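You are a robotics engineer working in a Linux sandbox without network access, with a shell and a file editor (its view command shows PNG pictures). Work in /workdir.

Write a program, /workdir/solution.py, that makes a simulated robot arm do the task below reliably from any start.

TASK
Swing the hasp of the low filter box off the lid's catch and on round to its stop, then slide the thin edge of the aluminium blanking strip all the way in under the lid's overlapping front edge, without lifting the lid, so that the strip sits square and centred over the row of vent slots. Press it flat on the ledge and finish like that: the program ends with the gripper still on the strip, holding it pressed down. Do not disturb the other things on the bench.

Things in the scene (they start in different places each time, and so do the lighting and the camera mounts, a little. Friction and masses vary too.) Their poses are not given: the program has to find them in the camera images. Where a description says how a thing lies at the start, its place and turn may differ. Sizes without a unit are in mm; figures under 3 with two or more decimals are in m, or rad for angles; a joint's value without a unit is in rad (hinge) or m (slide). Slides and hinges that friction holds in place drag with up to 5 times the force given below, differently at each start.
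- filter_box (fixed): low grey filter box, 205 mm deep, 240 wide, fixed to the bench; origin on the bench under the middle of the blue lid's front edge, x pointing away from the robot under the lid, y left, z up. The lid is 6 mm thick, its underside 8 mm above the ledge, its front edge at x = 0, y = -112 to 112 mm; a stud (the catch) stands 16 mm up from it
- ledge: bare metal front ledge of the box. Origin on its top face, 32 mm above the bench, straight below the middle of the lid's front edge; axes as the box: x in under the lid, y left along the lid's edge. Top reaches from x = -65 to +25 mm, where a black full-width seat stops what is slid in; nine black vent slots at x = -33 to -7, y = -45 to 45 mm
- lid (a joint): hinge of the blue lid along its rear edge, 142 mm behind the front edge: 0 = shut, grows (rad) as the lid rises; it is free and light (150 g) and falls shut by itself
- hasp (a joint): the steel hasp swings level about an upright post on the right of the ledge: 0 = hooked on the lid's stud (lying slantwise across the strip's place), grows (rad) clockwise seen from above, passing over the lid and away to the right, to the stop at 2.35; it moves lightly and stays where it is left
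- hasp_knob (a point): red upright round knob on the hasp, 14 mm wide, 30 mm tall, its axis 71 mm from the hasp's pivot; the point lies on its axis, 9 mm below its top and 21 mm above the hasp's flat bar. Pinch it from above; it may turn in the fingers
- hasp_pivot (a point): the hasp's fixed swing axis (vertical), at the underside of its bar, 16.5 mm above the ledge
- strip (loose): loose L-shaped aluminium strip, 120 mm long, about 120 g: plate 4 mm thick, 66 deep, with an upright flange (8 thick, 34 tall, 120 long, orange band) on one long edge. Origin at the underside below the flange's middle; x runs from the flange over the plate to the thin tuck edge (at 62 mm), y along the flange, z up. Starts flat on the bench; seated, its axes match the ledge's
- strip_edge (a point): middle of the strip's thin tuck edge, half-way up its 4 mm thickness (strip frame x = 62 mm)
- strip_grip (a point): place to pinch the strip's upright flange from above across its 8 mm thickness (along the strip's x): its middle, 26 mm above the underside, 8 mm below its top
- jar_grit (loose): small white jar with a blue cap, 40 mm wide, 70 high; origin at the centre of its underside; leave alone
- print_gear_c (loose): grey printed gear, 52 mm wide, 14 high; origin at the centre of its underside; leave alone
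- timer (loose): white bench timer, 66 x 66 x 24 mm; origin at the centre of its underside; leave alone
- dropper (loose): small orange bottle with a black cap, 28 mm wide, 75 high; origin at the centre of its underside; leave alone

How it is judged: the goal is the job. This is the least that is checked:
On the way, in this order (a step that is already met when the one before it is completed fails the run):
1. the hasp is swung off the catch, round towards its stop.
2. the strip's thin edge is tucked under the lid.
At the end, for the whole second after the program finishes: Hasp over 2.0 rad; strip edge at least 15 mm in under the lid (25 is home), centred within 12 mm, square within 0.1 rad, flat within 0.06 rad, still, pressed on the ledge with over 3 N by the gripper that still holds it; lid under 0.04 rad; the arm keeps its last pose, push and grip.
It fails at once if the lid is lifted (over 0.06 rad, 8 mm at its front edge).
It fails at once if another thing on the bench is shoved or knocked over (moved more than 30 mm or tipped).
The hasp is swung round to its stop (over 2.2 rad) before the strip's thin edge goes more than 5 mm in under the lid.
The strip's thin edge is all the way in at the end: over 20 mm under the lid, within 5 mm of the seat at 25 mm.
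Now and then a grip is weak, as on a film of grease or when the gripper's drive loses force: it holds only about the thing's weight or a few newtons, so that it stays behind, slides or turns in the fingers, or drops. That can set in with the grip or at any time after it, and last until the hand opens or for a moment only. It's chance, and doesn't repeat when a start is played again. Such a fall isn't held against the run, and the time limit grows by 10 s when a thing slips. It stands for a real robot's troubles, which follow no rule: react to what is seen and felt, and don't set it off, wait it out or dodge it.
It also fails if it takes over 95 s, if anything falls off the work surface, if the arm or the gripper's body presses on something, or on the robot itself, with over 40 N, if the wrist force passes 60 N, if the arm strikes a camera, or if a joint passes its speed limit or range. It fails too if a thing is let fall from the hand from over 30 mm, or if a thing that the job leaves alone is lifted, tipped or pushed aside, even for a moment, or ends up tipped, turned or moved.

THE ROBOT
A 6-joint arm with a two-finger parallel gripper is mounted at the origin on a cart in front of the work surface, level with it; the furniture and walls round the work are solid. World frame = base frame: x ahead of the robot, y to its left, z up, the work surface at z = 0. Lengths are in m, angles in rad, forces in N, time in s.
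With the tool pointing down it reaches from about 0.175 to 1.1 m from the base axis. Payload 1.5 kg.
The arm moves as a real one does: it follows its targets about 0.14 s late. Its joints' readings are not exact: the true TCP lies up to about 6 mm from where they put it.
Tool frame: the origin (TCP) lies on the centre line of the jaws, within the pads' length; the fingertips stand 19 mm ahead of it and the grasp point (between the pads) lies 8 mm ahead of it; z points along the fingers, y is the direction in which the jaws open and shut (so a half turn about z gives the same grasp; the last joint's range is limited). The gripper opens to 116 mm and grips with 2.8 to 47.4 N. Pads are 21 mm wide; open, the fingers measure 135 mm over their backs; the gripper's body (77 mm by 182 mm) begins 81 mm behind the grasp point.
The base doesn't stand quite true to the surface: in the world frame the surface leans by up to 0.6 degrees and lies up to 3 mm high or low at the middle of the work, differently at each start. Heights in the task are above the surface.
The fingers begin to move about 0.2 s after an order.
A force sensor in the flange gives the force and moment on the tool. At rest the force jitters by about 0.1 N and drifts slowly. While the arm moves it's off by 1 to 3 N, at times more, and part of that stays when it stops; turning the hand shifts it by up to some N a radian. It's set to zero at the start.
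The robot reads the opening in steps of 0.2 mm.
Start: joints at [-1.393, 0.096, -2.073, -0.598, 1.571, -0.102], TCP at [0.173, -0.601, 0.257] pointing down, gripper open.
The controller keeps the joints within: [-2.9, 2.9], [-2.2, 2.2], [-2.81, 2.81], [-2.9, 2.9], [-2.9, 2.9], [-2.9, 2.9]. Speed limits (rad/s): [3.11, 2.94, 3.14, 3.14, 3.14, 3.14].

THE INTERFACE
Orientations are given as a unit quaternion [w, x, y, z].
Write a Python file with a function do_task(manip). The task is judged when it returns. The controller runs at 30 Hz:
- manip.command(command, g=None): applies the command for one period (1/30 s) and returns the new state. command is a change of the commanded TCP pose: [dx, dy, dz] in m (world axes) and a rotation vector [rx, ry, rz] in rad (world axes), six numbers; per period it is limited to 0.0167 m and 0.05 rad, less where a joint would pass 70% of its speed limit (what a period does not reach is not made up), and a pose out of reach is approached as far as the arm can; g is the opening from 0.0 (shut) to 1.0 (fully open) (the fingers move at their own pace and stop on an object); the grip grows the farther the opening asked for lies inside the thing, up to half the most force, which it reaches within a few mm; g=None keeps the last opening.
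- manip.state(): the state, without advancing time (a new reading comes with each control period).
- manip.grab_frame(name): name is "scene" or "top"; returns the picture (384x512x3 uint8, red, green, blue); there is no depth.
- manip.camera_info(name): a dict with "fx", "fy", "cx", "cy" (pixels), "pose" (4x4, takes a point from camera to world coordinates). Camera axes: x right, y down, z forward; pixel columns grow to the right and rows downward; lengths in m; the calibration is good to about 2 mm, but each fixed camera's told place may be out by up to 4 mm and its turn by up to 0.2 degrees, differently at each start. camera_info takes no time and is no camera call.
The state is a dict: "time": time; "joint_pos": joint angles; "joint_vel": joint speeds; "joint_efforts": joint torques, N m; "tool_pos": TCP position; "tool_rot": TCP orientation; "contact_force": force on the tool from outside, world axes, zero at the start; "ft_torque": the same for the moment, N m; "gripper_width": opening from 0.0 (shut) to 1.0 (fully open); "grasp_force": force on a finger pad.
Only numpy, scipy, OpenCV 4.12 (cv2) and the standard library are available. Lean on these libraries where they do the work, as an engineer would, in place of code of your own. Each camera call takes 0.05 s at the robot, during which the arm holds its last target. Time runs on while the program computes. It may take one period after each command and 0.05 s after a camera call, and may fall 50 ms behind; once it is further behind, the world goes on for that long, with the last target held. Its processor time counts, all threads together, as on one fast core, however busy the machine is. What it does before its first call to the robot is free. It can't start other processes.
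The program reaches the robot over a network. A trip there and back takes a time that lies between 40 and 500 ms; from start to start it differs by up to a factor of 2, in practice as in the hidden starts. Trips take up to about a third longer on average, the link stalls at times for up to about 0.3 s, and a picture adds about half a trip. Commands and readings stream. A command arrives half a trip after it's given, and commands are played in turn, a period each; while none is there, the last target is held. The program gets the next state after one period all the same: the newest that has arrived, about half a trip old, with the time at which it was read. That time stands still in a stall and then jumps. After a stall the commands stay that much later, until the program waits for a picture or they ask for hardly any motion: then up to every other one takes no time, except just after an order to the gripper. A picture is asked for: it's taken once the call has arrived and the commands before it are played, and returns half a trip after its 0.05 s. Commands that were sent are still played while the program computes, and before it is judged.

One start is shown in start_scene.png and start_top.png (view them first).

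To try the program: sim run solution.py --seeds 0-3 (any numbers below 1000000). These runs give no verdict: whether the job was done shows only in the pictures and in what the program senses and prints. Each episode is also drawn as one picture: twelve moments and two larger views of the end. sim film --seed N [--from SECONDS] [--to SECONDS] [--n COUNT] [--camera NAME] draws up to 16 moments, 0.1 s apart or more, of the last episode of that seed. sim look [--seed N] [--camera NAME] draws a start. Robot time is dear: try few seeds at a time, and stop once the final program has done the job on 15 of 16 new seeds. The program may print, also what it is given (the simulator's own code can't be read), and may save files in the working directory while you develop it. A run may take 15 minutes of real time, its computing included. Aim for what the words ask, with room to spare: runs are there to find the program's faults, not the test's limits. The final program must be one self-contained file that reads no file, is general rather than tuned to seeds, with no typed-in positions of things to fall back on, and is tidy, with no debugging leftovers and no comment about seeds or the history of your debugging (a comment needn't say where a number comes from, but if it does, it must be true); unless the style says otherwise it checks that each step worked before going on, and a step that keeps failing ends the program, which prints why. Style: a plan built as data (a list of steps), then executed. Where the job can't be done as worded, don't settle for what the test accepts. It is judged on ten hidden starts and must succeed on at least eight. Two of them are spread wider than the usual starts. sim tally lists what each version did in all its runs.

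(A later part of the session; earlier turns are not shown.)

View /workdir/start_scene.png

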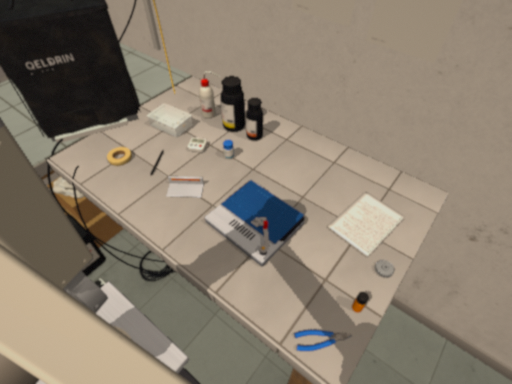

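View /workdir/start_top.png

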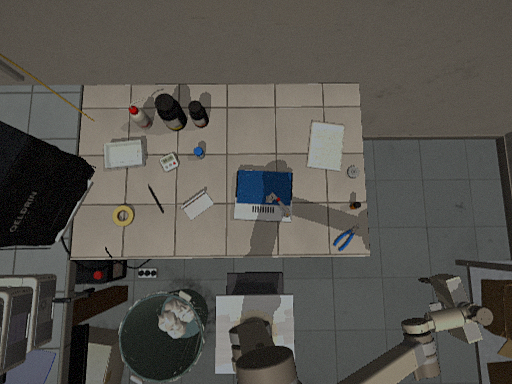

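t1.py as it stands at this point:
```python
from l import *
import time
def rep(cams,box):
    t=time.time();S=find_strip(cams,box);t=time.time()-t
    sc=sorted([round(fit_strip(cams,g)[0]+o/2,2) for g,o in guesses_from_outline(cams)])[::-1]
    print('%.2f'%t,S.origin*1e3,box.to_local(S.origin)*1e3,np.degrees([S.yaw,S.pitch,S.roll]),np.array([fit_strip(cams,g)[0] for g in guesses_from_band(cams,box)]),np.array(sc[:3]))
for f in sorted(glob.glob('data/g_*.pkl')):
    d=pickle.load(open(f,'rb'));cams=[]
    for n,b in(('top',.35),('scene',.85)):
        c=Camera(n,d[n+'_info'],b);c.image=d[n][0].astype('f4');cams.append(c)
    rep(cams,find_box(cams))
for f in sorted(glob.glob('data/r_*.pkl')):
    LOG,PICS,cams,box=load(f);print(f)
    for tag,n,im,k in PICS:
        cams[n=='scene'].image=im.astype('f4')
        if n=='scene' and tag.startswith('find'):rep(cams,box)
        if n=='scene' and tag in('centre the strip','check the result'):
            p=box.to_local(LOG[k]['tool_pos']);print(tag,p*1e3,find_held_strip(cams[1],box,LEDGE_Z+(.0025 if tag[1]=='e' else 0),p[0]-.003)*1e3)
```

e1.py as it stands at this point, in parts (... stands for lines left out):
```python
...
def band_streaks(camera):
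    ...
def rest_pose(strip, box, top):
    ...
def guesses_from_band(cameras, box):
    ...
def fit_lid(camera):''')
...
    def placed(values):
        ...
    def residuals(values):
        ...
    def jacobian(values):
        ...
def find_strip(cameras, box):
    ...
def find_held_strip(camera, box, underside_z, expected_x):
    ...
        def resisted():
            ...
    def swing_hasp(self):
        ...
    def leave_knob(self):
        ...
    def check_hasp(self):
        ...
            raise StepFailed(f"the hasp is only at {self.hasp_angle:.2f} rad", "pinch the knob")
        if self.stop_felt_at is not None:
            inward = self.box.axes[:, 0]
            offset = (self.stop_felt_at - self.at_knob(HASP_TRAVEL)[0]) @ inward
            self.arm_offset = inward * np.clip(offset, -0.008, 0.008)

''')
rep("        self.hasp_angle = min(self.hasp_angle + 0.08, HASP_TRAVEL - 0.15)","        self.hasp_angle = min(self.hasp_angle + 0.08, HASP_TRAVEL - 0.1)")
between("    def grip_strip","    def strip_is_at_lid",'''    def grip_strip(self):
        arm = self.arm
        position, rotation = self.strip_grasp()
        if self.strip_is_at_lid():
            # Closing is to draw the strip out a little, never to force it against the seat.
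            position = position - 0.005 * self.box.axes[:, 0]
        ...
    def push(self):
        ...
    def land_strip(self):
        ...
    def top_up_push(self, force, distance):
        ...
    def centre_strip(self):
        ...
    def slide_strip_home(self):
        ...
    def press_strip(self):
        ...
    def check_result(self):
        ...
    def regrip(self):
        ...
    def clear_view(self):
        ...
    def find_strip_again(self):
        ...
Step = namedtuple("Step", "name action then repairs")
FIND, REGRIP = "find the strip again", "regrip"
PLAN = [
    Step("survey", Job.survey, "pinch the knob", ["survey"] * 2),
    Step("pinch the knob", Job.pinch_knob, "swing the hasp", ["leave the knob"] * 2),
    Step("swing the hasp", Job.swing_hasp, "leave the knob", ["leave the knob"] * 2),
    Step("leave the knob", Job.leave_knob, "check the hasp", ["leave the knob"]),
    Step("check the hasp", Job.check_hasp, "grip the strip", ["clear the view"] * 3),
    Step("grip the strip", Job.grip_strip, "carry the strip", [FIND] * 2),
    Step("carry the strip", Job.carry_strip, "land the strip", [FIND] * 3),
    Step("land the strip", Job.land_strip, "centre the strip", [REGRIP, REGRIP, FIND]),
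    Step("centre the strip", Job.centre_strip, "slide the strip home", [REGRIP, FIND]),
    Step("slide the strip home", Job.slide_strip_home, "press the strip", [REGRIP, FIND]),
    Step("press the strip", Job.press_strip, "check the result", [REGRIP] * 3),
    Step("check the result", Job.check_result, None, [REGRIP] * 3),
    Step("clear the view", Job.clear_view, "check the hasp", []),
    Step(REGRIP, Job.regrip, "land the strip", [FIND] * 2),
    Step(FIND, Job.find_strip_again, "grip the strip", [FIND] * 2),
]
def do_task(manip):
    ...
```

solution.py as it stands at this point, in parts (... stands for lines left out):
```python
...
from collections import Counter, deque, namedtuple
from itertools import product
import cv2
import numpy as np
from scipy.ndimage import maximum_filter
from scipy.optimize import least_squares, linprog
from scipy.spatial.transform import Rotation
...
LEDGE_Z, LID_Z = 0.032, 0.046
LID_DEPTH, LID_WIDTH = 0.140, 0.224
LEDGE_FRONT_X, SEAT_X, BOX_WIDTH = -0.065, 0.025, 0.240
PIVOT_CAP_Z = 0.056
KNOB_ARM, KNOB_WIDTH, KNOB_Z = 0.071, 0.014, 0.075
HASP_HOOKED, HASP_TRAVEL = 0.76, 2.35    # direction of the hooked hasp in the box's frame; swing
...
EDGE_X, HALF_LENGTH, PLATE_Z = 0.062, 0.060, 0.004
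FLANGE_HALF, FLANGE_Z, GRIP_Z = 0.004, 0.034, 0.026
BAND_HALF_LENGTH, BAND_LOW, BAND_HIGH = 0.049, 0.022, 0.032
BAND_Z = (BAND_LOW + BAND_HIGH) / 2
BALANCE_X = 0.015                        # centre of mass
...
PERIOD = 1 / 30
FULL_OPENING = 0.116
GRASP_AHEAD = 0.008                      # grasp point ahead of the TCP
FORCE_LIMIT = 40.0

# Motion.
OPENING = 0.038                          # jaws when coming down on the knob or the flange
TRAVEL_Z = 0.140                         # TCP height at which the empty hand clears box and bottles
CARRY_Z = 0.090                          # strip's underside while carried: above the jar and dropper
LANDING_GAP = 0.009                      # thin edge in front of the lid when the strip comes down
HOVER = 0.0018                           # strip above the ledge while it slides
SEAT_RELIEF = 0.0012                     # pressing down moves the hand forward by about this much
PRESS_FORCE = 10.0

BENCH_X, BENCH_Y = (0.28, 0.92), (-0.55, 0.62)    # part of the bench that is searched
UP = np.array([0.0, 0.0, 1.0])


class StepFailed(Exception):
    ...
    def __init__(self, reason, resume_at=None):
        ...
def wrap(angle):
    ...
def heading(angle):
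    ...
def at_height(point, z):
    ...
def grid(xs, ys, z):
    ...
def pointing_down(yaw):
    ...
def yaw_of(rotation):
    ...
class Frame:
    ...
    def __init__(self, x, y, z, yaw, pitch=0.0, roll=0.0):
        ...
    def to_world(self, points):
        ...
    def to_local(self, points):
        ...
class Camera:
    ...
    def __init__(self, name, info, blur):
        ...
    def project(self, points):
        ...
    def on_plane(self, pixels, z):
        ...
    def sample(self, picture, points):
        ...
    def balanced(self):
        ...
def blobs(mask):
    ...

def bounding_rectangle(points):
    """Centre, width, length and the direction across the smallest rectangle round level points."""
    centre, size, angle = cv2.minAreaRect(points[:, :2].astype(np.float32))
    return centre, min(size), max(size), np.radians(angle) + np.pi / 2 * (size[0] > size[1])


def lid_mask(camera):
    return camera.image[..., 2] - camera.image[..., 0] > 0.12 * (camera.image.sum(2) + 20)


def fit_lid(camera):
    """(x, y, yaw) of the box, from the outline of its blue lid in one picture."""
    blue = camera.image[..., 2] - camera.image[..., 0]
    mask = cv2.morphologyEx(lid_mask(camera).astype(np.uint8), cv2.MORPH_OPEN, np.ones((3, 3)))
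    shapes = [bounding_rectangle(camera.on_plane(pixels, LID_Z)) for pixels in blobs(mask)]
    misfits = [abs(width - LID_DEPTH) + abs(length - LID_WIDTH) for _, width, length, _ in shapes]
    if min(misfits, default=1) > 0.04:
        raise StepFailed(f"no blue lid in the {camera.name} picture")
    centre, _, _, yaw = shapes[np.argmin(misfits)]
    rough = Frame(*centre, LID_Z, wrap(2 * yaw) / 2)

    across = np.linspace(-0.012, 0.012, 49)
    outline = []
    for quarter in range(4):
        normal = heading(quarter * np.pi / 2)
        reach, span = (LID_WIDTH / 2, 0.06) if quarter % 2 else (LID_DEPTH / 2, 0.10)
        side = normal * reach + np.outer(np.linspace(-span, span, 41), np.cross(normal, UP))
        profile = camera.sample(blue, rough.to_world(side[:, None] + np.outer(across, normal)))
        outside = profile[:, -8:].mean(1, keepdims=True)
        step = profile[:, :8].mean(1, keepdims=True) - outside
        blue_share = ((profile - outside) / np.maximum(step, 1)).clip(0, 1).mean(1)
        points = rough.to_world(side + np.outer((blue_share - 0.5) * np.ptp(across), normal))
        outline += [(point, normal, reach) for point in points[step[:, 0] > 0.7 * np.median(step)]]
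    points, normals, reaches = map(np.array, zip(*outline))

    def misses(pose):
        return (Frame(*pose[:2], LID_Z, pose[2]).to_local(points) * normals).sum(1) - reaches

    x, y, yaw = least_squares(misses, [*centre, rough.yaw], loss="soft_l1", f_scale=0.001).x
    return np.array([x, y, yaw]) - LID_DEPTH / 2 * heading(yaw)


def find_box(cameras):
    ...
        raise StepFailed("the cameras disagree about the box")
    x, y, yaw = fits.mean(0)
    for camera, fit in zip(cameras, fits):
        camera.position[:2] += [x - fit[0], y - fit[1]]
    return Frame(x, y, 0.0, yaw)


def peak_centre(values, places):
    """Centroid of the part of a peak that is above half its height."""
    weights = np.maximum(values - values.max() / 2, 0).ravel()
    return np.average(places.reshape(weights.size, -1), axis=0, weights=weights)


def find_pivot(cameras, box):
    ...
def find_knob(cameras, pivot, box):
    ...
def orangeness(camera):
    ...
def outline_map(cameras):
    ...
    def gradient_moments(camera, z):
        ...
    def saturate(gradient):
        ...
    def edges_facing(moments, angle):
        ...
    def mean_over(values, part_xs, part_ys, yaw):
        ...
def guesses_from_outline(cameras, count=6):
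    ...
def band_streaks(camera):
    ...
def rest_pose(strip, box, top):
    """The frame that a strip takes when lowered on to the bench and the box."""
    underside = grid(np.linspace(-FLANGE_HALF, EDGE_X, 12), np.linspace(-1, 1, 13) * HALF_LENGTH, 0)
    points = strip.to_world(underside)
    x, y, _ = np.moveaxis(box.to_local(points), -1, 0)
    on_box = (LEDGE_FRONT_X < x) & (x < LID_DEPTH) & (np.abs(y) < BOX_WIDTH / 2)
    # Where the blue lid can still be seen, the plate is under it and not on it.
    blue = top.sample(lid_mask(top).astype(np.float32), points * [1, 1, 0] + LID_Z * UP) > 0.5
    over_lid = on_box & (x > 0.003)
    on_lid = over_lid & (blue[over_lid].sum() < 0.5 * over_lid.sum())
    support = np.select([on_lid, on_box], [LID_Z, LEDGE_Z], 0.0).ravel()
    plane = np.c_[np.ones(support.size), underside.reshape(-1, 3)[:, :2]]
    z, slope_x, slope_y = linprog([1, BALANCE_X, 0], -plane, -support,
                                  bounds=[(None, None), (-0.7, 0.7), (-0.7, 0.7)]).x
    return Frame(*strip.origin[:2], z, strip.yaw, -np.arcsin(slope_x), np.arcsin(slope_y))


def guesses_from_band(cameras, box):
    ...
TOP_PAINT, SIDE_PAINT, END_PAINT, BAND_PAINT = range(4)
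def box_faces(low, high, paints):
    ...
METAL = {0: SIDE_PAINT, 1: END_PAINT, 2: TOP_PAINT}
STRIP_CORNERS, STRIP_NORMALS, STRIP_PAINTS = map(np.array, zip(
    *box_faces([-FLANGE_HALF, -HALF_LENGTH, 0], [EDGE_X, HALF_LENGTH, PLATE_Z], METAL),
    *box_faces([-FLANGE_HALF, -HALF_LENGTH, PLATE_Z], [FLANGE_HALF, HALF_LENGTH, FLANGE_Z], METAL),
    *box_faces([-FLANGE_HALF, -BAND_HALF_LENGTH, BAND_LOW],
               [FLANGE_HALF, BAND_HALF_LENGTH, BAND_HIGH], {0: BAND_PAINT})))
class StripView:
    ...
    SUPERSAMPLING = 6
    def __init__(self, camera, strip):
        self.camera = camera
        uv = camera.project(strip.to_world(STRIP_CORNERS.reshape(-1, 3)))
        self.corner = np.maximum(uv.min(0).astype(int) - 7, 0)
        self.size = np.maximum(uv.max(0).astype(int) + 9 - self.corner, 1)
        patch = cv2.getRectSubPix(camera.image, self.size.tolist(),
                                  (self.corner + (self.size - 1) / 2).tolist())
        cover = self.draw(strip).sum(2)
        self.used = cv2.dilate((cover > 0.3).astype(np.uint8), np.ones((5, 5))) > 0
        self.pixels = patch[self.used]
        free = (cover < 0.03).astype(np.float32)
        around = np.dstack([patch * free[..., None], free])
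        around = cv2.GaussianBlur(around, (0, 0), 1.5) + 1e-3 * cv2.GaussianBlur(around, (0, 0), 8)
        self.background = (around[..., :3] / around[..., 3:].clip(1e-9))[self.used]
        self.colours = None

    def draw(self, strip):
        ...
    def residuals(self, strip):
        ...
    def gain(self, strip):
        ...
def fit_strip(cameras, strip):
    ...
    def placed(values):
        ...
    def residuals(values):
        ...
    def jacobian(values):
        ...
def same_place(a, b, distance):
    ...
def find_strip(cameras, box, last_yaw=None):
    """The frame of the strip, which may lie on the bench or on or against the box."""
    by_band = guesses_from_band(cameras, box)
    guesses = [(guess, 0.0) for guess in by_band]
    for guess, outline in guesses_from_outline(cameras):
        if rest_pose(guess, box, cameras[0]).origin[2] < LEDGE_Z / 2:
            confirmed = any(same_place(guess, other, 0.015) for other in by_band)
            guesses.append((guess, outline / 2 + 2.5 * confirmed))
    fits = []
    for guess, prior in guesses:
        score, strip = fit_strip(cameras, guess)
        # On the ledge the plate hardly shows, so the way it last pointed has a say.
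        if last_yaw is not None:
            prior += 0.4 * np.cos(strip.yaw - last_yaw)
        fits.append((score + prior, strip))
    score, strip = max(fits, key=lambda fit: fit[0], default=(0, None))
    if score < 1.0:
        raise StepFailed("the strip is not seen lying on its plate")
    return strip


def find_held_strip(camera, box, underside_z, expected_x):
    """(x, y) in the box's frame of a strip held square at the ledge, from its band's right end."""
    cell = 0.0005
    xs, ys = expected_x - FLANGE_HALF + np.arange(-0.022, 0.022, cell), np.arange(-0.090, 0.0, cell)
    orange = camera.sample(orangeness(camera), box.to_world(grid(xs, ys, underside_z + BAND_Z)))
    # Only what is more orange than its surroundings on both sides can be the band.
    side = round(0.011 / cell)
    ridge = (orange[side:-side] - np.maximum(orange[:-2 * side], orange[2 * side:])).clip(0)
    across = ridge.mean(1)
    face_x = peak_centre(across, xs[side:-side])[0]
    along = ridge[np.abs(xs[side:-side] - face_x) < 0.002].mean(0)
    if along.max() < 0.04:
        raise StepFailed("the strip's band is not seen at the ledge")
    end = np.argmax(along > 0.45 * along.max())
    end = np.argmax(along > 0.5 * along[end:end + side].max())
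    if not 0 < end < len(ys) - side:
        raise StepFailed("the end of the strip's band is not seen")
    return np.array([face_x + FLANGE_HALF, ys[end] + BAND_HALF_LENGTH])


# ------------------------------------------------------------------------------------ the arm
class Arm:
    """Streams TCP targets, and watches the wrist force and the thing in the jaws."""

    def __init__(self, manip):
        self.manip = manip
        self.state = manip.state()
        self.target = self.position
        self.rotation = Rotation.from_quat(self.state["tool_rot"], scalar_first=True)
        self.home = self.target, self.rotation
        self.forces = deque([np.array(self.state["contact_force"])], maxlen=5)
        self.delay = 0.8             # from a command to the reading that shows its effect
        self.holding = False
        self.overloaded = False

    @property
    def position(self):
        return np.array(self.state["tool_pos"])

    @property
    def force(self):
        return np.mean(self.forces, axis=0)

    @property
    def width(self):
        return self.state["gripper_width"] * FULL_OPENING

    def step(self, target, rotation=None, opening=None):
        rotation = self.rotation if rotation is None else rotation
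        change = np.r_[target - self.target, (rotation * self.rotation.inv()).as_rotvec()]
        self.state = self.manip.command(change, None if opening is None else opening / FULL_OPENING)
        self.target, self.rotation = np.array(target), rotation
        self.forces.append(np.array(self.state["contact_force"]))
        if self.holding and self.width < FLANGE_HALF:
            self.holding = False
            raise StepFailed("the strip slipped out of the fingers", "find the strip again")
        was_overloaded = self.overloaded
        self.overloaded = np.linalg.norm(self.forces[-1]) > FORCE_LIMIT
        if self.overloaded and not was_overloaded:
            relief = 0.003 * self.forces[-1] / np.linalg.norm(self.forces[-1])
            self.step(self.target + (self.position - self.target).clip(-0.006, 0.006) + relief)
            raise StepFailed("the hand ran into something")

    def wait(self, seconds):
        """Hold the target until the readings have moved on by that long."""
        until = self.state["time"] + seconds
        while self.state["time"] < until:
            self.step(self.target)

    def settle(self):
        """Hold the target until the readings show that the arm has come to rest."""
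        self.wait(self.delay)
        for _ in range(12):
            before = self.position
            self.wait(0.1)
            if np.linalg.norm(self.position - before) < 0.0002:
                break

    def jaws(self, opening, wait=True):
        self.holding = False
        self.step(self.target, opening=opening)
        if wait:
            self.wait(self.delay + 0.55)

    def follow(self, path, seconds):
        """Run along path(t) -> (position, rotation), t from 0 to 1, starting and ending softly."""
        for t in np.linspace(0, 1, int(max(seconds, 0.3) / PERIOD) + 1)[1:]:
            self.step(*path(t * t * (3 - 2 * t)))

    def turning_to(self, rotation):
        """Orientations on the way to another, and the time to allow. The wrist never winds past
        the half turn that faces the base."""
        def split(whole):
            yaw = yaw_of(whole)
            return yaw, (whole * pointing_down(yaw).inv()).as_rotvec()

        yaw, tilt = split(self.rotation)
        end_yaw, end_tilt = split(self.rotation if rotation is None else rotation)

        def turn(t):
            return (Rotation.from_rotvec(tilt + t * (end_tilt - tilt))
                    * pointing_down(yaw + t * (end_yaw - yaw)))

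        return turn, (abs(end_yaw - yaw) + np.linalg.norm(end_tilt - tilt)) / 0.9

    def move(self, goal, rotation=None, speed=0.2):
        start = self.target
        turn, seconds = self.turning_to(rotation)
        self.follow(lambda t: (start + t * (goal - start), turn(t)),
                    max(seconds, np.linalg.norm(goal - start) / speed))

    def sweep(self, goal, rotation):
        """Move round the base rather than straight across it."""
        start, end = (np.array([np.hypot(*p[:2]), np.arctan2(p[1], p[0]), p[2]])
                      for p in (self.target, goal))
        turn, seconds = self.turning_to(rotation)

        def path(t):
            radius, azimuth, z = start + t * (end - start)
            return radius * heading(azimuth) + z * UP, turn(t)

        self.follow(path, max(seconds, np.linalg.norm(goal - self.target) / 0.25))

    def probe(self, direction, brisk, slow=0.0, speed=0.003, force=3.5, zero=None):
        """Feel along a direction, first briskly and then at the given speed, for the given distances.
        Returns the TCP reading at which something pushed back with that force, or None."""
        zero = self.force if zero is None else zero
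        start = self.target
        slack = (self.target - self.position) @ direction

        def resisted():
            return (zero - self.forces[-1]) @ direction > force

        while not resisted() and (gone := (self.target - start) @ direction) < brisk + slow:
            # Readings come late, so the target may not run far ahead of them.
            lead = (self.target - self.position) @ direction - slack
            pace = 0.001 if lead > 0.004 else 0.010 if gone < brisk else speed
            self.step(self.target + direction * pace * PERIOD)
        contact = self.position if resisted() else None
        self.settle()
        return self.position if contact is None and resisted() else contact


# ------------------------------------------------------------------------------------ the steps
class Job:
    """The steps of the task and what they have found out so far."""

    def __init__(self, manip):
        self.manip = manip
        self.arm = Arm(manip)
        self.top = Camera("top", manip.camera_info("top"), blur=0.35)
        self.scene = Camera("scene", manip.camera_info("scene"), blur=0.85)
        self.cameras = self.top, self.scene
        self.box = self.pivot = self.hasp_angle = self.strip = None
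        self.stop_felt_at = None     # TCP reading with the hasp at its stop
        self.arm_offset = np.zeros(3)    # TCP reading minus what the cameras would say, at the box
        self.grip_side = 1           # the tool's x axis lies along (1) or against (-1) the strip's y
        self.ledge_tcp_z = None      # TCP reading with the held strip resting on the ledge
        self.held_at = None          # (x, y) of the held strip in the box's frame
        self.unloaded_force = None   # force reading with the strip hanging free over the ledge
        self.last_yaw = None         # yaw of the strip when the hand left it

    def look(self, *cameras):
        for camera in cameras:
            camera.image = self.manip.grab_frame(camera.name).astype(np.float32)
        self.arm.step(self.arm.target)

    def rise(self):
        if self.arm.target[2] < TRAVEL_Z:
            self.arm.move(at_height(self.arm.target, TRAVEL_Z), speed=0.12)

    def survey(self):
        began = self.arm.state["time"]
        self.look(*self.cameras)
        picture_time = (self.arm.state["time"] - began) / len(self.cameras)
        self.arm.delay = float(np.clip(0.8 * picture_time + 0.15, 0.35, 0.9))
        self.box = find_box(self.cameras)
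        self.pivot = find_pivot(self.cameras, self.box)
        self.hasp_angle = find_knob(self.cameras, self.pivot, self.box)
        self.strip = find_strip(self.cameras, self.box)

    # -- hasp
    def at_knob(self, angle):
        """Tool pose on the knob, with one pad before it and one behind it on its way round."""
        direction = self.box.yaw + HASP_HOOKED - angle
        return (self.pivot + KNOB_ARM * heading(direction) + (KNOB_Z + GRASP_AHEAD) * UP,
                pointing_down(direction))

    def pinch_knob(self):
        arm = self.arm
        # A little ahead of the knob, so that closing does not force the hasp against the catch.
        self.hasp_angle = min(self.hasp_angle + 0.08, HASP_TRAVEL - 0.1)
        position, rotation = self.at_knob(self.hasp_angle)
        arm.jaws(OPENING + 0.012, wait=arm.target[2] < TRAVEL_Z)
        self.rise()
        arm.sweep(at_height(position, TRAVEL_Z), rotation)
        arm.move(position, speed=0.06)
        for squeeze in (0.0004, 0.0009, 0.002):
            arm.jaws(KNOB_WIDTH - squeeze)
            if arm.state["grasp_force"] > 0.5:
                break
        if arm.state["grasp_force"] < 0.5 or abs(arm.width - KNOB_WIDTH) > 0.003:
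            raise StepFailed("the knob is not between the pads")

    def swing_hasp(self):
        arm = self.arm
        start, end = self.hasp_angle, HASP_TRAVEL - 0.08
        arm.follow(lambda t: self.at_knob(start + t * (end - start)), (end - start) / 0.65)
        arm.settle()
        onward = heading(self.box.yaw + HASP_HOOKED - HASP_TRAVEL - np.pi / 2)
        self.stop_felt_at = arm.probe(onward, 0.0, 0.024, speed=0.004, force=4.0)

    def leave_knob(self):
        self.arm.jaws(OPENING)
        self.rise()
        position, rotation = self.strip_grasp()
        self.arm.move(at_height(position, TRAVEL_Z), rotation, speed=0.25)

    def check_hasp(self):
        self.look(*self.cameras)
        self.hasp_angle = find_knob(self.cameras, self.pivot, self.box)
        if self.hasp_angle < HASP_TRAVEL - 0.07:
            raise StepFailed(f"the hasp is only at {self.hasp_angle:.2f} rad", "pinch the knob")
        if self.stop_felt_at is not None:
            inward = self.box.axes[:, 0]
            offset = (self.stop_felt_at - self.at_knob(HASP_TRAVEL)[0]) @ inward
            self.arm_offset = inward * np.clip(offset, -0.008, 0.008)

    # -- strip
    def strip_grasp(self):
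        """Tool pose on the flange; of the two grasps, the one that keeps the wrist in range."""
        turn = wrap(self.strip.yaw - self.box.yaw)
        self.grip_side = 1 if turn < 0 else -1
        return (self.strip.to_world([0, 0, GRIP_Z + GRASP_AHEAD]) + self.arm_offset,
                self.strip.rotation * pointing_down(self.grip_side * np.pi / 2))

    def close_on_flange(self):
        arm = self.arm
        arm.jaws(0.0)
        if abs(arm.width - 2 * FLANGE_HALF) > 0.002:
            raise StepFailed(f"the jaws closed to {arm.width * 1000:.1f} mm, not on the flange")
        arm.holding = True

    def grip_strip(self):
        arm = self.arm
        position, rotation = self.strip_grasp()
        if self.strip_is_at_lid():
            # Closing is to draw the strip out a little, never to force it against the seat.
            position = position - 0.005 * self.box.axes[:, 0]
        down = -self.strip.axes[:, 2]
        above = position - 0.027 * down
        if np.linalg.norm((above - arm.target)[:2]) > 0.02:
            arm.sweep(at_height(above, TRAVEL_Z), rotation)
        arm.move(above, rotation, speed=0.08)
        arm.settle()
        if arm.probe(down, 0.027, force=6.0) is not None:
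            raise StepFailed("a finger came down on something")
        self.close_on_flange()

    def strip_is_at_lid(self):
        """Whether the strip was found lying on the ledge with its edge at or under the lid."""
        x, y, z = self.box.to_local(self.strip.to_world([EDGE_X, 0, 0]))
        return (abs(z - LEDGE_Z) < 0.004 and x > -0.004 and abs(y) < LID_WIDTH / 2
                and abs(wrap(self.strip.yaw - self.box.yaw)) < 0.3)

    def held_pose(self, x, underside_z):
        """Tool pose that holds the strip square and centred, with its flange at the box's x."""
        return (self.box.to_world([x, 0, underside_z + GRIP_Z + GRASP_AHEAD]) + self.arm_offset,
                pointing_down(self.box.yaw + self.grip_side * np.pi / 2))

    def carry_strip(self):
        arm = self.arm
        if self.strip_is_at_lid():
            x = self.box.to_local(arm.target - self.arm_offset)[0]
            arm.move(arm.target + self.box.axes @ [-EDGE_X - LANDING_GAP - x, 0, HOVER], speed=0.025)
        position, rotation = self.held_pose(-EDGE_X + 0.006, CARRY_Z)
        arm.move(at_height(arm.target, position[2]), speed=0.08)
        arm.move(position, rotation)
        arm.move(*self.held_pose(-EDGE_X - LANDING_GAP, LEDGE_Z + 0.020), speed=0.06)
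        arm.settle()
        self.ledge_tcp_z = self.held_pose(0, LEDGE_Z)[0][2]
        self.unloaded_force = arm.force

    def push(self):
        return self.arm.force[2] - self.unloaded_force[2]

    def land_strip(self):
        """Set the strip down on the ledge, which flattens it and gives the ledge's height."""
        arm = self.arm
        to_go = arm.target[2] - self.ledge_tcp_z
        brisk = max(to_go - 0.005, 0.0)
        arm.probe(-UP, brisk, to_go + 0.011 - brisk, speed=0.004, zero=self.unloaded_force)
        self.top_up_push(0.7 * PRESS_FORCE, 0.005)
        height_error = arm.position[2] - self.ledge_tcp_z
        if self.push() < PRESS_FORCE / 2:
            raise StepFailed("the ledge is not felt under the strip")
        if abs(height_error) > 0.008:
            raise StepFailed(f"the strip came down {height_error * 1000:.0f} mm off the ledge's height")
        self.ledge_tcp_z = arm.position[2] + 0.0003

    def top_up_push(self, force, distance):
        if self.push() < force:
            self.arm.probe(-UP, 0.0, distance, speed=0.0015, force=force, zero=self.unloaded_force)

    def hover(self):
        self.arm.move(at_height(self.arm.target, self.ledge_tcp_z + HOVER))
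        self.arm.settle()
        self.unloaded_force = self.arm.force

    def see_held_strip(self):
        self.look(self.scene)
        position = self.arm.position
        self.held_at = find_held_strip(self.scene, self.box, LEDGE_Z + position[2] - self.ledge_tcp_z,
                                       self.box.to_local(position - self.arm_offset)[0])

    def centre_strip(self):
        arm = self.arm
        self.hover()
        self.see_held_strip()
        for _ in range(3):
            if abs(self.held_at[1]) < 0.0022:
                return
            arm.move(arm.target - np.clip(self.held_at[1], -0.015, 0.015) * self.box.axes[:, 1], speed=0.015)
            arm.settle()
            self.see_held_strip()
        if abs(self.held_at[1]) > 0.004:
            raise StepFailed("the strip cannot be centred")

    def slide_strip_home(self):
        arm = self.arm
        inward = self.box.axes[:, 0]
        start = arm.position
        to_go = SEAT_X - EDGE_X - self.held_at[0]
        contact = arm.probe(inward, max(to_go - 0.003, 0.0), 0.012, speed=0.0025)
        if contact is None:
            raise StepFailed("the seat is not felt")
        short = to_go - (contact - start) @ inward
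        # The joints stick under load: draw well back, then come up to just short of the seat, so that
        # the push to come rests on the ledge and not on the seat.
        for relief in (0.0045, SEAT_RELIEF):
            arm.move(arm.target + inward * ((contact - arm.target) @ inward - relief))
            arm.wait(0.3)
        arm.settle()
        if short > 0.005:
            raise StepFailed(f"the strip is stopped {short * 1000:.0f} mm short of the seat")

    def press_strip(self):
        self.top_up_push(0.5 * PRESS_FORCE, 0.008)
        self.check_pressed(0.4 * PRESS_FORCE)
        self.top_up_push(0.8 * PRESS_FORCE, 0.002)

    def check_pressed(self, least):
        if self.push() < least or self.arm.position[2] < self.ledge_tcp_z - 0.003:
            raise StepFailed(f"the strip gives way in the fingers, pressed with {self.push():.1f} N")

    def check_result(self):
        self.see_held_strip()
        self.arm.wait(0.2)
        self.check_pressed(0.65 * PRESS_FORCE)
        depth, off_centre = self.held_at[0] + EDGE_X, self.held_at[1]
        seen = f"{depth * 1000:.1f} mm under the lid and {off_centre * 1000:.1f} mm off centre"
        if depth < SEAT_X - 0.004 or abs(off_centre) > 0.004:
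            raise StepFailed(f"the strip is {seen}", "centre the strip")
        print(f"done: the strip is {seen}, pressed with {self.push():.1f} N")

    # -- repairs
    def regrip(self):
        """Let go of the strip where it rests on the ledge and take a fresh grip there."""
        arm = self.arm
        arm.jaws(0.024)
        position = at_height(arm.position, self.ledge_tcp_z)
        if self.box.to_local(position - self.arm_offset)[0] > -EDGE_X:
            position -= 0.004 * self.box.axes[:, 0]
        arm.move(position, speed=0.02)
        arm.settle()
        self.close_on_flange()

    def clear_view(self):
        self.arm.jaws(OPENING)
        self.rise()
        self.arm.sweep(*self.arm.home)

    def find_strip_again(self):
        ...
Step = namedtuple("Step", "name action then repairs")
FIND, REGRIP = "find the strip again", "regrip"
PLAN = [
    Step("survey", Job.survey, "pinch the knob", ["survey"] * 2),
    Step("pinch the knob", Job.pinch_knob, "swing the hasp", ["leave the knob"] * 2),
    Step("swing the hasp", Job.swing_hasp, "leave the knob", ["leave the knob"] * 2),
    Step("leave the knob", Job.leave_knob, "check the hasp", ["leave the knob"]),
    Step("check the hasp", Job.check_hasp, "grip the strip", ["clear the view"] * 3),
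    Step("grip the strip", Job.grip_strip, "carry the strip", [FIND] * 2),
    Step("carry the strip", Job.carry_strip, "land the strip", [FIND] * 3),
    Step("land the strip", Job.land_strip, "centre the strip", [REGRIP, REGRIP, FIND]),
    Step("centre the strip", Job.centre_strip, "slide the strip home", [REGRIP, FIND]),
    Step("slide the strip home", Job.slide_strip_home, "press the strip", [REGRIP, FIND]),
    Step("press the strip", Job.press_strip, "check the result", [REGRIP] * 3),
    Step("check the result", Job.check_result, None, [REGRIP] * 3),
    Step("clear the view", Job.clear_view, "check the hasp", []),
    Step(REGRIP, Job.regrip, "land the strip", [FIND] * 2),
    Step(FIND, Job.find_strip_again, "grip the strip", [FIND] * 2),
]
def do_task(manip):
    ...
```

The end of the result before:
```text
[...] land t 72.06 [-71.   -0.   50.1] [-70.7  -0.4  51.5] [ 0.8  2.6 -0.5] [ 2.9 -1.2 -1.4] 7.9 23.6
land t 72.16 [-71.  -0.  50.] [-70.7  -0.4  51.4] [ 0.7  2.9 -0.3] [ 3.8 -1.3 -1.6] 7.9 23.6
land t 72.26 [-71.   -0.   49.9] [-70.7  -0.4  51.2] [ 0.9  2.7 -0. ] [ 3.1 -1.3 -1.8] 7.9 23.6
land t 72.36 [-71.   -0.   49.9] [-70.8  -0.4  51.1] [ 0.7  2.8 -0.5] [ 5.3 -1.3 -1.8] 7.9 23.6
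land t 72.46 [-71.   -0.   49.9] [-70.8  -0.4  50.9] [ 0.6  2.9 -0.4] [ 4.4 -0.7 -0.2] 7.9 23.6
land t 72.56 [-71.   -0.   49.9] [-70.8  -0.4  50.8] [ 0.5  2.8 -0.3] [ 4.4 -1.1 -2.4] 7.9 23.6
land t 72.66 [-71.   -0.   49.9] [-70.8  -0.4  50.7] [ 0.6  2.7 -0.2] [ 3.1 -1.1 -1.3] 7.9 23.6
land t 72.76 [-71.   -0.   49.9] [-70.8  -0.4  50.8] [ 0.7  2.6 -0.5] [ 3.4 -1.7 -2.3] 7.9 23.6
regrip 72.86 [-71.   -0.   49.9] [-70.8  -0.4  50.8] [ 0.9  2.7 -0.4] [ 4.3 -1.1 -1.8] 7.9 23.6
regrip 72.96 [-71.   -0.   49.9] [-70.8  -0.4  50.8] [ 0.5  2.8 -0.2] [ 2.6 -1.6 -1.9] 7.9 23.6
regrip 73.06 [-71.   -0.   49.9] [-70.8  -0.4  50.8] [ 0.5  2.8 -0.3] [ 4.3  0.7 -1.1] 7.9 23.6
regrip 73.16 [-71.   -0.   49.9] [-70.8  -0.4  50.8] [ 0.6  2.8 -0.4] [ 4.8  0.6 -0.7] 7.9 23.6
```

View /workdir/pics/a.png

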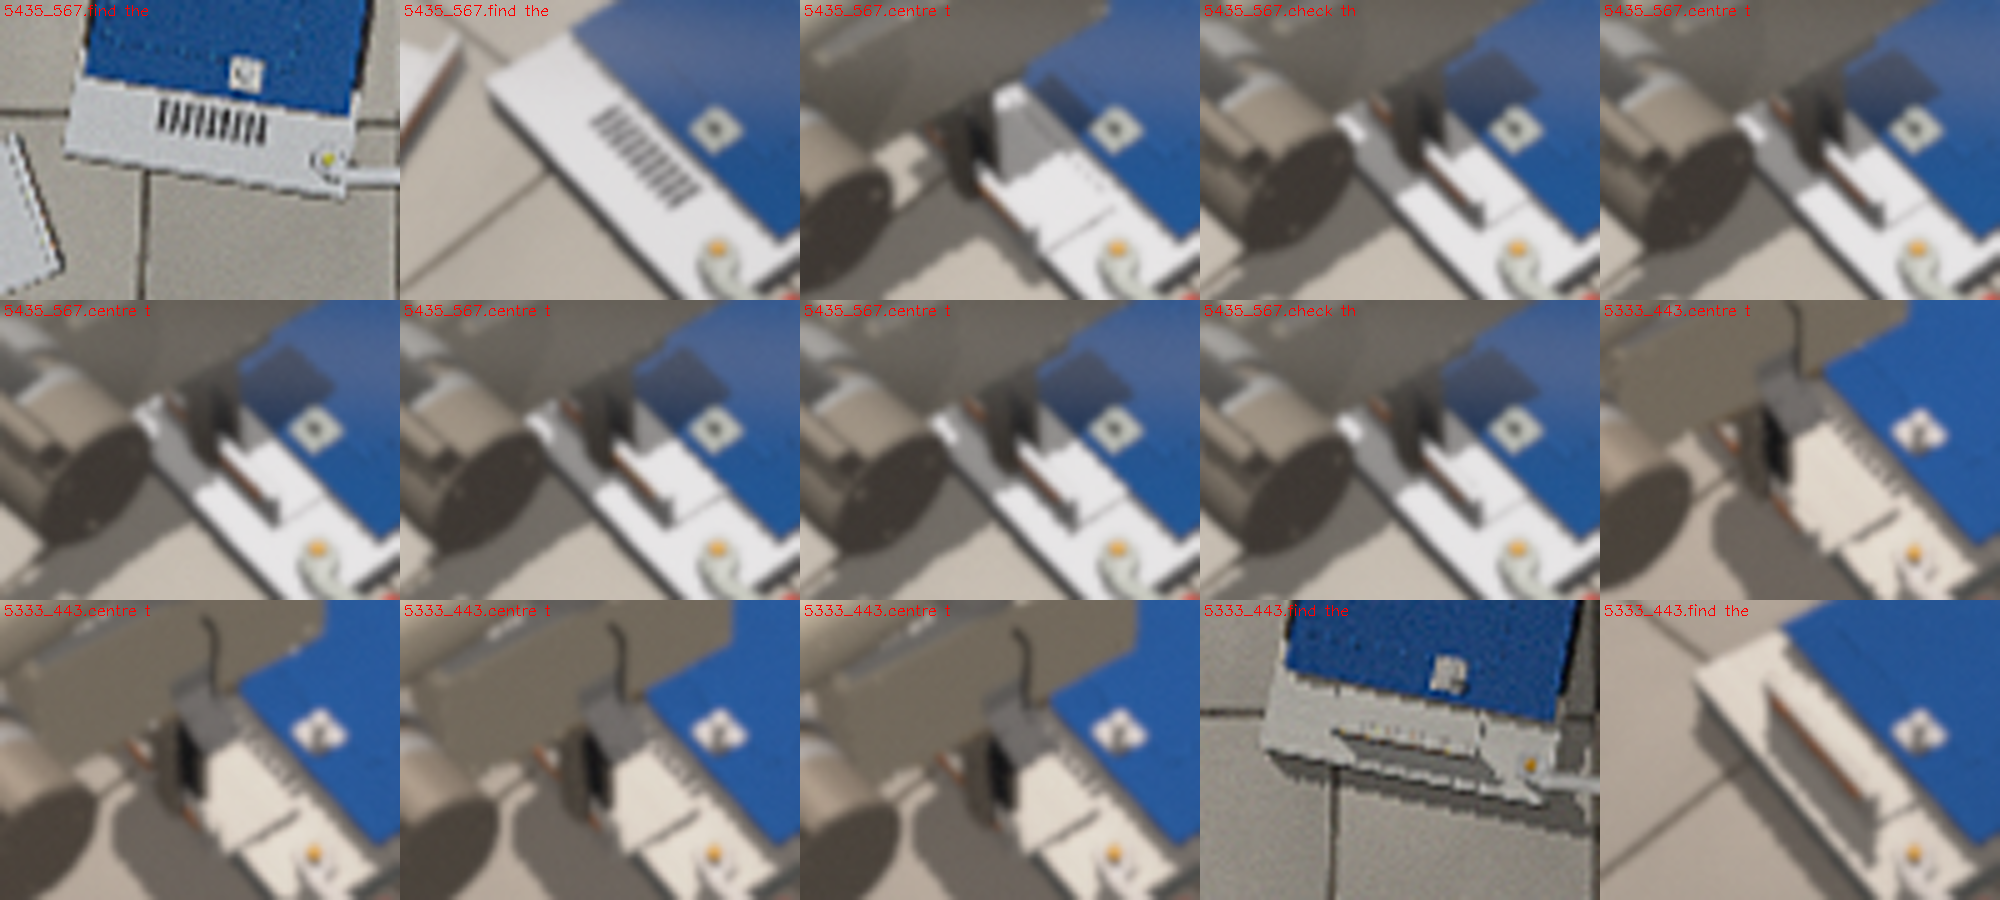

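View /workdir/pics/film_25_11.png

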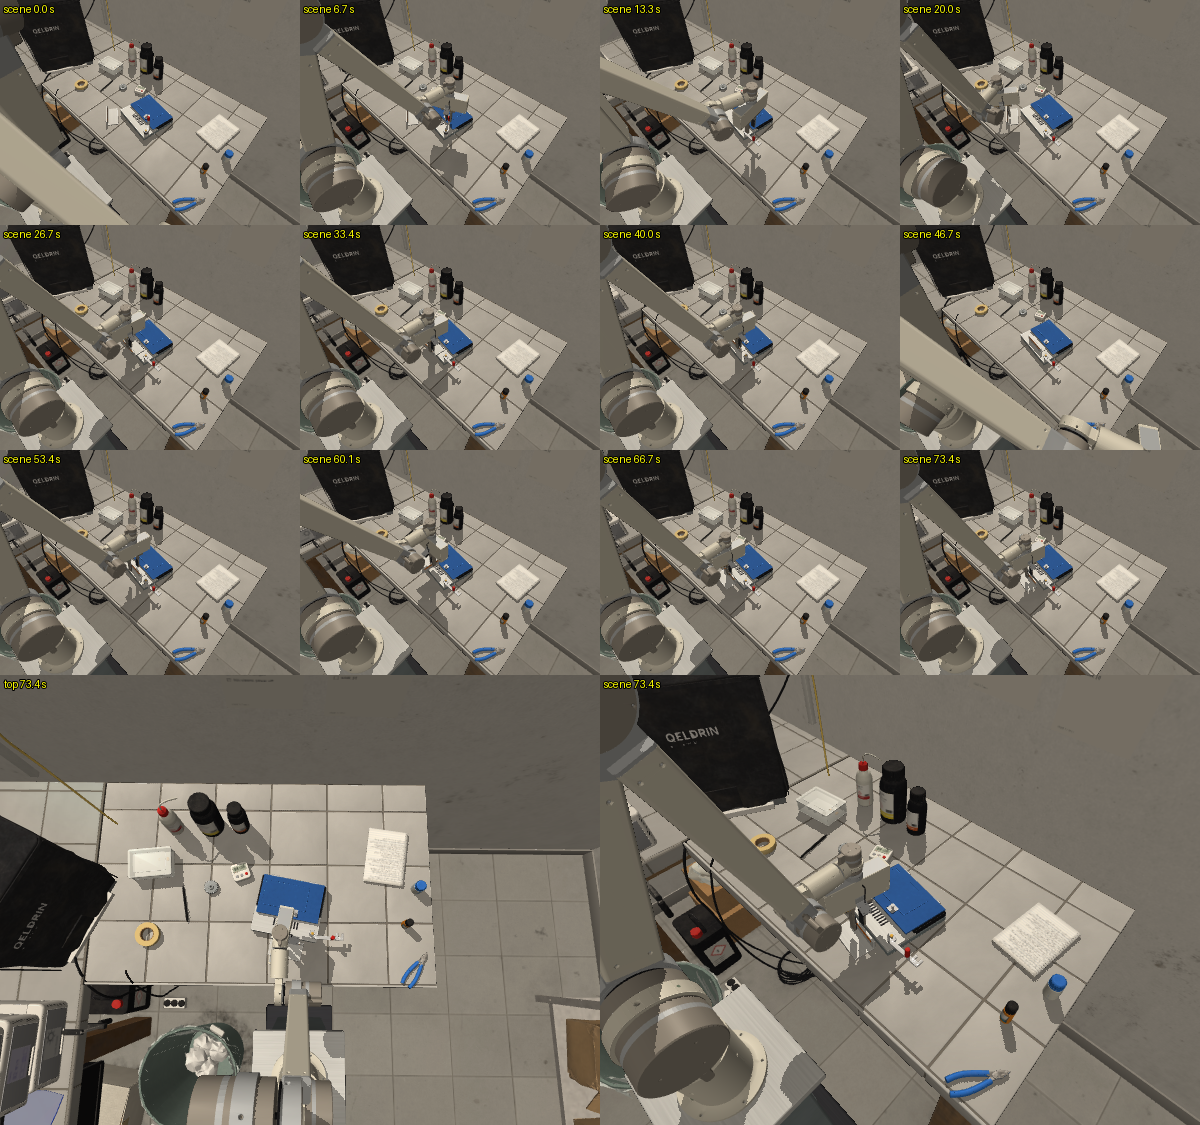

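```bash
cd /workdir; cat > e4.py <<'E'
exec(open('ed.py').read())
between("def fit_lid(camera)","def peak_centre",'''def spot_lid(cameras):
    """Rough frame of the lid's middle, from the camera that shows it best (the other may see glare)."""
    shapes = []
    for camera in cameras:
        mask = cv2.morphologyEx(lid_mask(camera).astype(np.uint8), cv2.MORPH_OPEN, np.ones((3, 3)))
        shapes += [bounding_rectangle(camera.on_plane(pixels, LID_Z)) for pixels in blobs(mask)]
    misfits = [abs(width - LID_DEPTH) + abs(length - LID_WIDTH) for _, width, length, _ in shapes]
    if min(misfits, default=1) > 0.04:
        raise StepFailed("the blue lid is not seen")
    centre, _, _, yaw = shapes[np.argmin(misfits)]
    return Frame(*centre, LID_Z, wrap(2 * yaw) / 2)


def fit_lid(camera, rough):
    """A better frame of the lid's middle, from its outline in one picture."""
    blue = camera.image[..., 2] - camera.image[..., 0]
    across = np.linspace(-0.012, 0.012, 49)
    outline = []
    for quarter in range(4):
        normal = heading(quarter * np.pi / 2)
        reach, span = (LID_WIDTH / 2, 0.06) if quarter % 2 else (LID_DEPTH / 2, 0.10)
        side = normal * reach + np.outer(np.linspace(-span, span, 41), np.cross(normal, UP))
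        profile = camera.sample(blue, rough.to_world(side[:, None] + np.outer(across, normal)))
        outside = profile[:, -8:].mean(1, keepdims=True)
        step = profile[:, :8].mean(1, keepdims=True) - outside
        blue_share = ((profile - outside) / np.maximum(step, 1)).clip(0, 1).mean(1)
        points = rough.to_world(side + np.outer((blue_share - 0.5) * np.ptp(across), normal))
        outline += [(point, normal, reach) for point in points[step[:, 0] > 0.7 * np.median(step)]]
    points, normals, reaches = map(np.array, zip(*outline))

    def misses(pose):
        return (Frame(*pose[:2], LID_Z, pose[2]).to_local(points) * normals).sum(1) - reaches

    x, y, yaw = least_squares(misses, [*rough.origin[:2], rough.yaw], loss="soft_l1", f_scale=0.001).x
    return Frame(x, y, LID_Z, yaw)


def find_box(cameras):
    """The box's frame. Shifts the cameras so that they agree on it."""
    lids = [spot_lid(cameras)] * len(cameras)
    for _ in range(3):
        lids = [fit_lid(camera, lid) for camera, lid in zip(cameras, lids)]
    fits = np.array([[*lid.origin[:2], lid.yaw] for lid in lids])
    if np.any(np.ptp(fits, axis=0) > [0.025, 0.025, 0.05]):
        raise StepFailed("the cameras disagree about the box")
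    x, y, yaw = fits.mean(0)
    for camera, fit in zip(cameras, fits):
        camera.position[:2] += [x - fit[0], y - fit[1]]
    return Frame(*(np.array([x, y, 0.0]) - LID_DEPTH / 2 * heading(yaw)), yaw)


''')
rep('''def lid_mask(camera):
    return camera.image[..., 2] - camera.image[..., 0] > 0.12 * (camera.image.sum(2) + 20)''','''def lid_mask(image):
    return image[..., 2] - image[..., 0] > 0.12 * (image.sum(2) + 20)''')
rep("lid_mask(camera)","lid_mask(camera.image)");rep("lid_mask(top)","lid_mask(top.image)")
rep('''        self.pixels = patch[self.used]
''','''        if abs(strip.origin[2] - LEDGE_Z) < 0.001 and abs(strip.pitch) < 0.01:
            # Flat on the ledge, the plate may be hidden by the lid.
            self.used &= cv2.dilate(lid_mask(patch).astype(np.uint8), np.ones((5, 5))) == 0
        self.pixels = patch[self.used]
''')
rep("prior += 0.4 *","prior += 0.6 *")
rep('''    orange = camera.sample(orangeness(camera), box.to_world(grid(xs, ys, underside_z + BAND_Z)))
''','''    # The flange's bright top, blurred, washes out the band's upper edge, so it seems a little low.
    seen_z = underside_z + BAND_Z - 0.002
    orange = camera.sample(orangeness(camera), box.to_world(grid(xs, ys, seen_z)))
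''')
rep("LANDING_GAP = 0.009 ","LANDING_GAP = 0.006 ")
rep("PRESS_FORCE = 10.0","LEAST_PUSH = 7.0                         # on the ledge, when the strip lands and at the end\nFIRM_GRIP = 12.0                         # about half of what the shut jaws should give")
rep("start, end = self.hasp_angle, HASP_TRAVEL - 0.08","start, end = self.hasp_angle, HASP_TRAVEL - 0.14")
rep("HASP_TRAVEL - 0.1)","HASP_TRAVEL - 0.15)")
rep("arm.probe(onward, 0.0, 0.024, speed=0.004, force=4.0)","arm.probe(onward, 0.003, 0.026, speed=0.004, force=4.0)")
rep("np.clip(offset, -0.008, 0.008)","np.clip(offset, -0.010, 0.010)")
between("    def close_on_flange","    def grip_strip",'''    def close_on_flange(self):
        arm = self.arm
        arm.jaws(0.0)
        for _ in range(2):
            if arm.grip < FIRM_GRIP:
                arm.jaws(0.020)
                arm.jaws(0.0)
        if abs(arm.width - 2 * FLANGE_HALF) > 0.002:
            raise StepFailed(f"the jaws closed to {arm.width * 1000:.1f} mm, not on the flange")
        arm.holding = True
        self.check_grip()

    def check_grip(self):
        if self.arm.grip < FIRM_GRIP:
            raise StepFailed(f"the grip is down to {self.arm.grip:.1f} N")

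''')
rep('''    def step(self, target''','''    @property
    def grip(self):
        return self.state["grasp_force"]

    def step(self, target''')
s=s.replace('arm.state["grasp_force"]','arm.grip')
between("    def land_strip","    def hover",'''    def press_down(self):
        """Add to the push in small steps: in contact the arm sticks, then gives all at once."""
        for _ in range(6):
            if self.push() >= LEAST_PUSH:
                break
            self.arm.step(self.arm.target - 0.0004 * UP)
            self.arm.wait(self.arm.delay + 0.2)
        self.check_push(LEAST_PUSH - 1)

    def check_push(self, least):
        self.check_grip()
        if self.push() < least:
            raise StepFailed(f"the push on the strip does not hold: {self.push():.1f} N")

    def land_strip(self):
        """Set the strip down on the ledge, which flattens it and gives the ledge's height."""
        arm = self.arm
        to_go = arm.target[2] - self.ledge_tcp_z
        brisk = max(to_go - 0.005, 0.0)
        if arm.probe(-UP, brisk, to_go + 0.010 - brisk, speed=0.004, zero=self.unloaded_force) is None:
            raise StepFailed("the ledge is not felt under the strip")
        self.press_down()
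        height_error = arm.position[2] - self.ledge_tcp_z
        if abs(height_error) > 0.008:
            raise StepFailed(f"the strip came down {height_error * 1000:.0f} mm off the ledge's height")
        self.ledge_tcp_z = arm.position[2] + 0.0003

''')
rep('''        self.unloaded_force = self.arm.force

    def see''','''        self.unloaded_force = self.arm.force
        self.check_grip()

    def see''')
between("    def press_strip","    # -- repairs",'''    def press_strip(self):
        self.check_grip()
        self.unloaded_force = self.arm.force
        if self.arm.probe(-UP, 0.0, 0.007, speed=0.0015, force=4.0) is None:
            raise StepFailed("the strip gives way in the fingers")
        self.press_down()

    def check_result(self):
        self.see_held_strip()
        self.arm.wait(0.2)
        self.check_push(LEAST_PUSH - 1.5)
        if abs(self.arm.position[2] - self.ledge_tcp_z) > 0.003:
            raise StepFailed("the strip has moved in the fingers")
        depth, off_centre = self.held_at[0] + EDGE_X, self.held_at[1]
        seen = f"{depth * 1000:.1f} mm under the lid and {off_centre * 1000:.1f} mm off centre"
        if depth < SEAT_X - 0.004 or abs(off_centre) > 0.004:
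            raise StepFailed(f"the strip is {seen}", "centre the strip")
        print(f"done: the strip is {seen}, pressed with {self.push():.1f} N")

''')
between("        arm.jaws(0.024)","    def clear_view",'''        arm.jaws(0.024)
        position = at_height(arm.position, max(arm.position[2], self.ledge_tcp_z))
        if self.box.to_local(position - self.arm_offset)[0] > -EDGE_X:
            # Closing is to draw the strip out a little, never to force it against the seat.
            position -= 0.004 * self.box.axes[:, 0]
        arm.move(position, speed=0.02)
        if arm.probe(-UP, position[2] - self.ledge_tcp_z, force=6.0) is not None:
            raise StepFailed("a finger came down on something")
        self.close_on_flange()

''')
open('solution.py','w').write(s)
E
python3 e4.py; sed -i 's/print(.%.2f.%t,S.origin\*1e3/print(find_strip(cams,box,box.yaw).yaw.round(2),box.origin*1e3,S.origin*1e3/' t1.py; OMP_NUM_THREADS=1 python3 t1.py
```

```text
4.78 [563.4 -39.7   0. ] [587.7 370.5   0. ] [ 97.4 399.2   0. ] [273.7   0.    0. ] [3.7 4.5] [ 3.   0.5 -0.2]
0.54 [ 541.2 -108.4    0. ] [554.5 244.5   0. ] [-56.  348.7   0. ] [31.1  0.   0. ] [5.2 3.6] [3.9 0.1 0.1]
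4.64 [527.6  63.2   0. ] [544.4 416.9   0. ] [-42.9 351.5   0. ] [265.9   0.    0. ] [3.2 5. ] [3.6 1.2 0.6]
1.3 [518.8 -94.9   0. ] [576.  299.6   0. ] [ 71.5 392.2   0. ] [74.7  0.   0. ] [5.  3.8] [ 3.3 -0.1 -0.4]
4.42 [545.   63.8   0. ] [495.4 373.8   0. ] [-77.  304.4   0. ] [253.1   0.    0. ] [3.6 4.9] [ 3.6  1.1 -0.1]
1.89 [555.6 -30.7   0. ] [644.1 263.6   0. ] [ 38.3 304.9   0. ] [108.3   0.    0. ] [4.8 2.8] [3.5 0.2 0.2]
3.84 [ 470.4 -134.8    0. ] [507.1 420.6   0. ] [  9.4 556.5   0. ] [220.3   0.    0. ] [3.3 4.7] [3.4 1.2 0.3]
1.21 [535.1 -78.8   0. ] [547.1 314.2   0. ] [-31.6 391.8   0. ] [69.3  0.   0. ] [5.3 4.1] [4.1 0.1 0. ]
1.51 [493.5  25.7   0. ] [529.1 312.1   0. ] [ 66.3 280.9   0. ] [86.5  0.   0. ] [5.5 4. ] [4.  0.9 0.7]
3.72 [531.8  18.1   0. ] [579.9 409.5   0. ] [ 92.1 383.4   0. ] [213.4   0.    0. ] [3.7 5. ] [ 4.   1.6 -0.2]
3.9 [569.4 -56.8   0. ] [563.4 289.6   0. ] [-55.1 342.    0. ] [223.4   0.    0. ] [3.4 4.8] [ 3.7  1.3 -0.1]
1.95 [543.5  56.8   0. ] [451.2 205.1   0. ] [-110.5  135.3    0. ] [111.9   0.    0. ] [] [ 3.8 -0.7 -0.7]
5.6 [533.4  44.5   0. ] [419.7 209.8   0. ] [-142.4  141.3    0. ] [320.6   0.    0. ] [] [2.9 1.4 0.6]
1.71 [562.2 -56.2   0. ] [604.8 268.8   0. ] [ 10.5 327.6   0. ] [97.9  0.   0. ] [5.4 3.7] [4.4 1.  0.7]
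data/r_4704_-1348.pkl
centre the strip [-73.9  -0.2  67.7] [-74.2   9. ]
centre the strip [-73.3  -8.5  68. ] [-73.3  -1. ]
check the result [-37.5  -8.   65.1] [-37.9  -0.5]
data/r_5188_-949.pkl
centre the strip [-66.4  -0.1  65.6] [-69.3   1. ]
check the result [-33.6  -0.3  63.4] [-37.2   0. ]
data/r_5276_631.pkl
centre the strip [-63.1  -0.6  69.2] [-69.3   1. ]
check the result [-30.9  -0.6  66.3] [-37.2   1.5]
data/r_5333_443.pkl
centre the strip [-71.3  -0.6  75.3] [-81.5  13.5]
centre the strip [-70.9 -15.6  75.5] [-80.8   8. ]
centre the strip [-70.8 -23.2  75.6] [-80.4   5. ]
centre the strip [-70.9 -27.7  75.6] [-81.2   4. ]
-0.18 [533.4  44.5   0. ] [496.9  55.3  32. ] [-37.8   3.8  32. ] [-10.1   0.   -0. ] [2.7 5.1] [ 0.5  0.1 -0.3]
data/r_5350_-788.pkl
centre the strip [-69.9  -0.4  68.3] [-73.2   0.5]
check the result [-34.   -0.2  66. ] [-37.6   0.5]
data/r_5435_567.pkl
1.96 [543.6  56.8   0. ] [452.9 205.5   0. ] [-108.9  135.9    0. ] [112.1   0.    0. ] [] [ 3.4 -0.7 -0.7]
centre the strip [-69.8  -0.4  70.2] [-74.2   0. ]
check the result [-34.9  -0.7  69. ] [-39.8  -2.5]
centre the strip [-34.9  -0.6  69. ] [-40.8  -4. ]
centre the strip [-35.3   3.4  70.3] [-40.8   0.5]
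centre the strip [-39.5   3.7  68. ] [-43.9   4. ]
centre the strip [-38.6   0.8  68.5] [-43.1  -0.5]
check the result [-34.7   1.   65.6] [-39.5  -0.5]
data/r_5450_637.pkl
centre the strip [-69.2  -0.5  66. ] [-72.6   1.5]
check the result [-33.4  -0.6  63.5] [-37.    1.5]
data/r_5555_-307.pkl
centre the strip [-69.1  -0.6  65.8] [-71.6   6.5]
centre the strip [-68.3  -5.5  66.2] [-70.6   1. ]
check the result [-33.7  -5.4  63.4] [-36.1   1. ]
```

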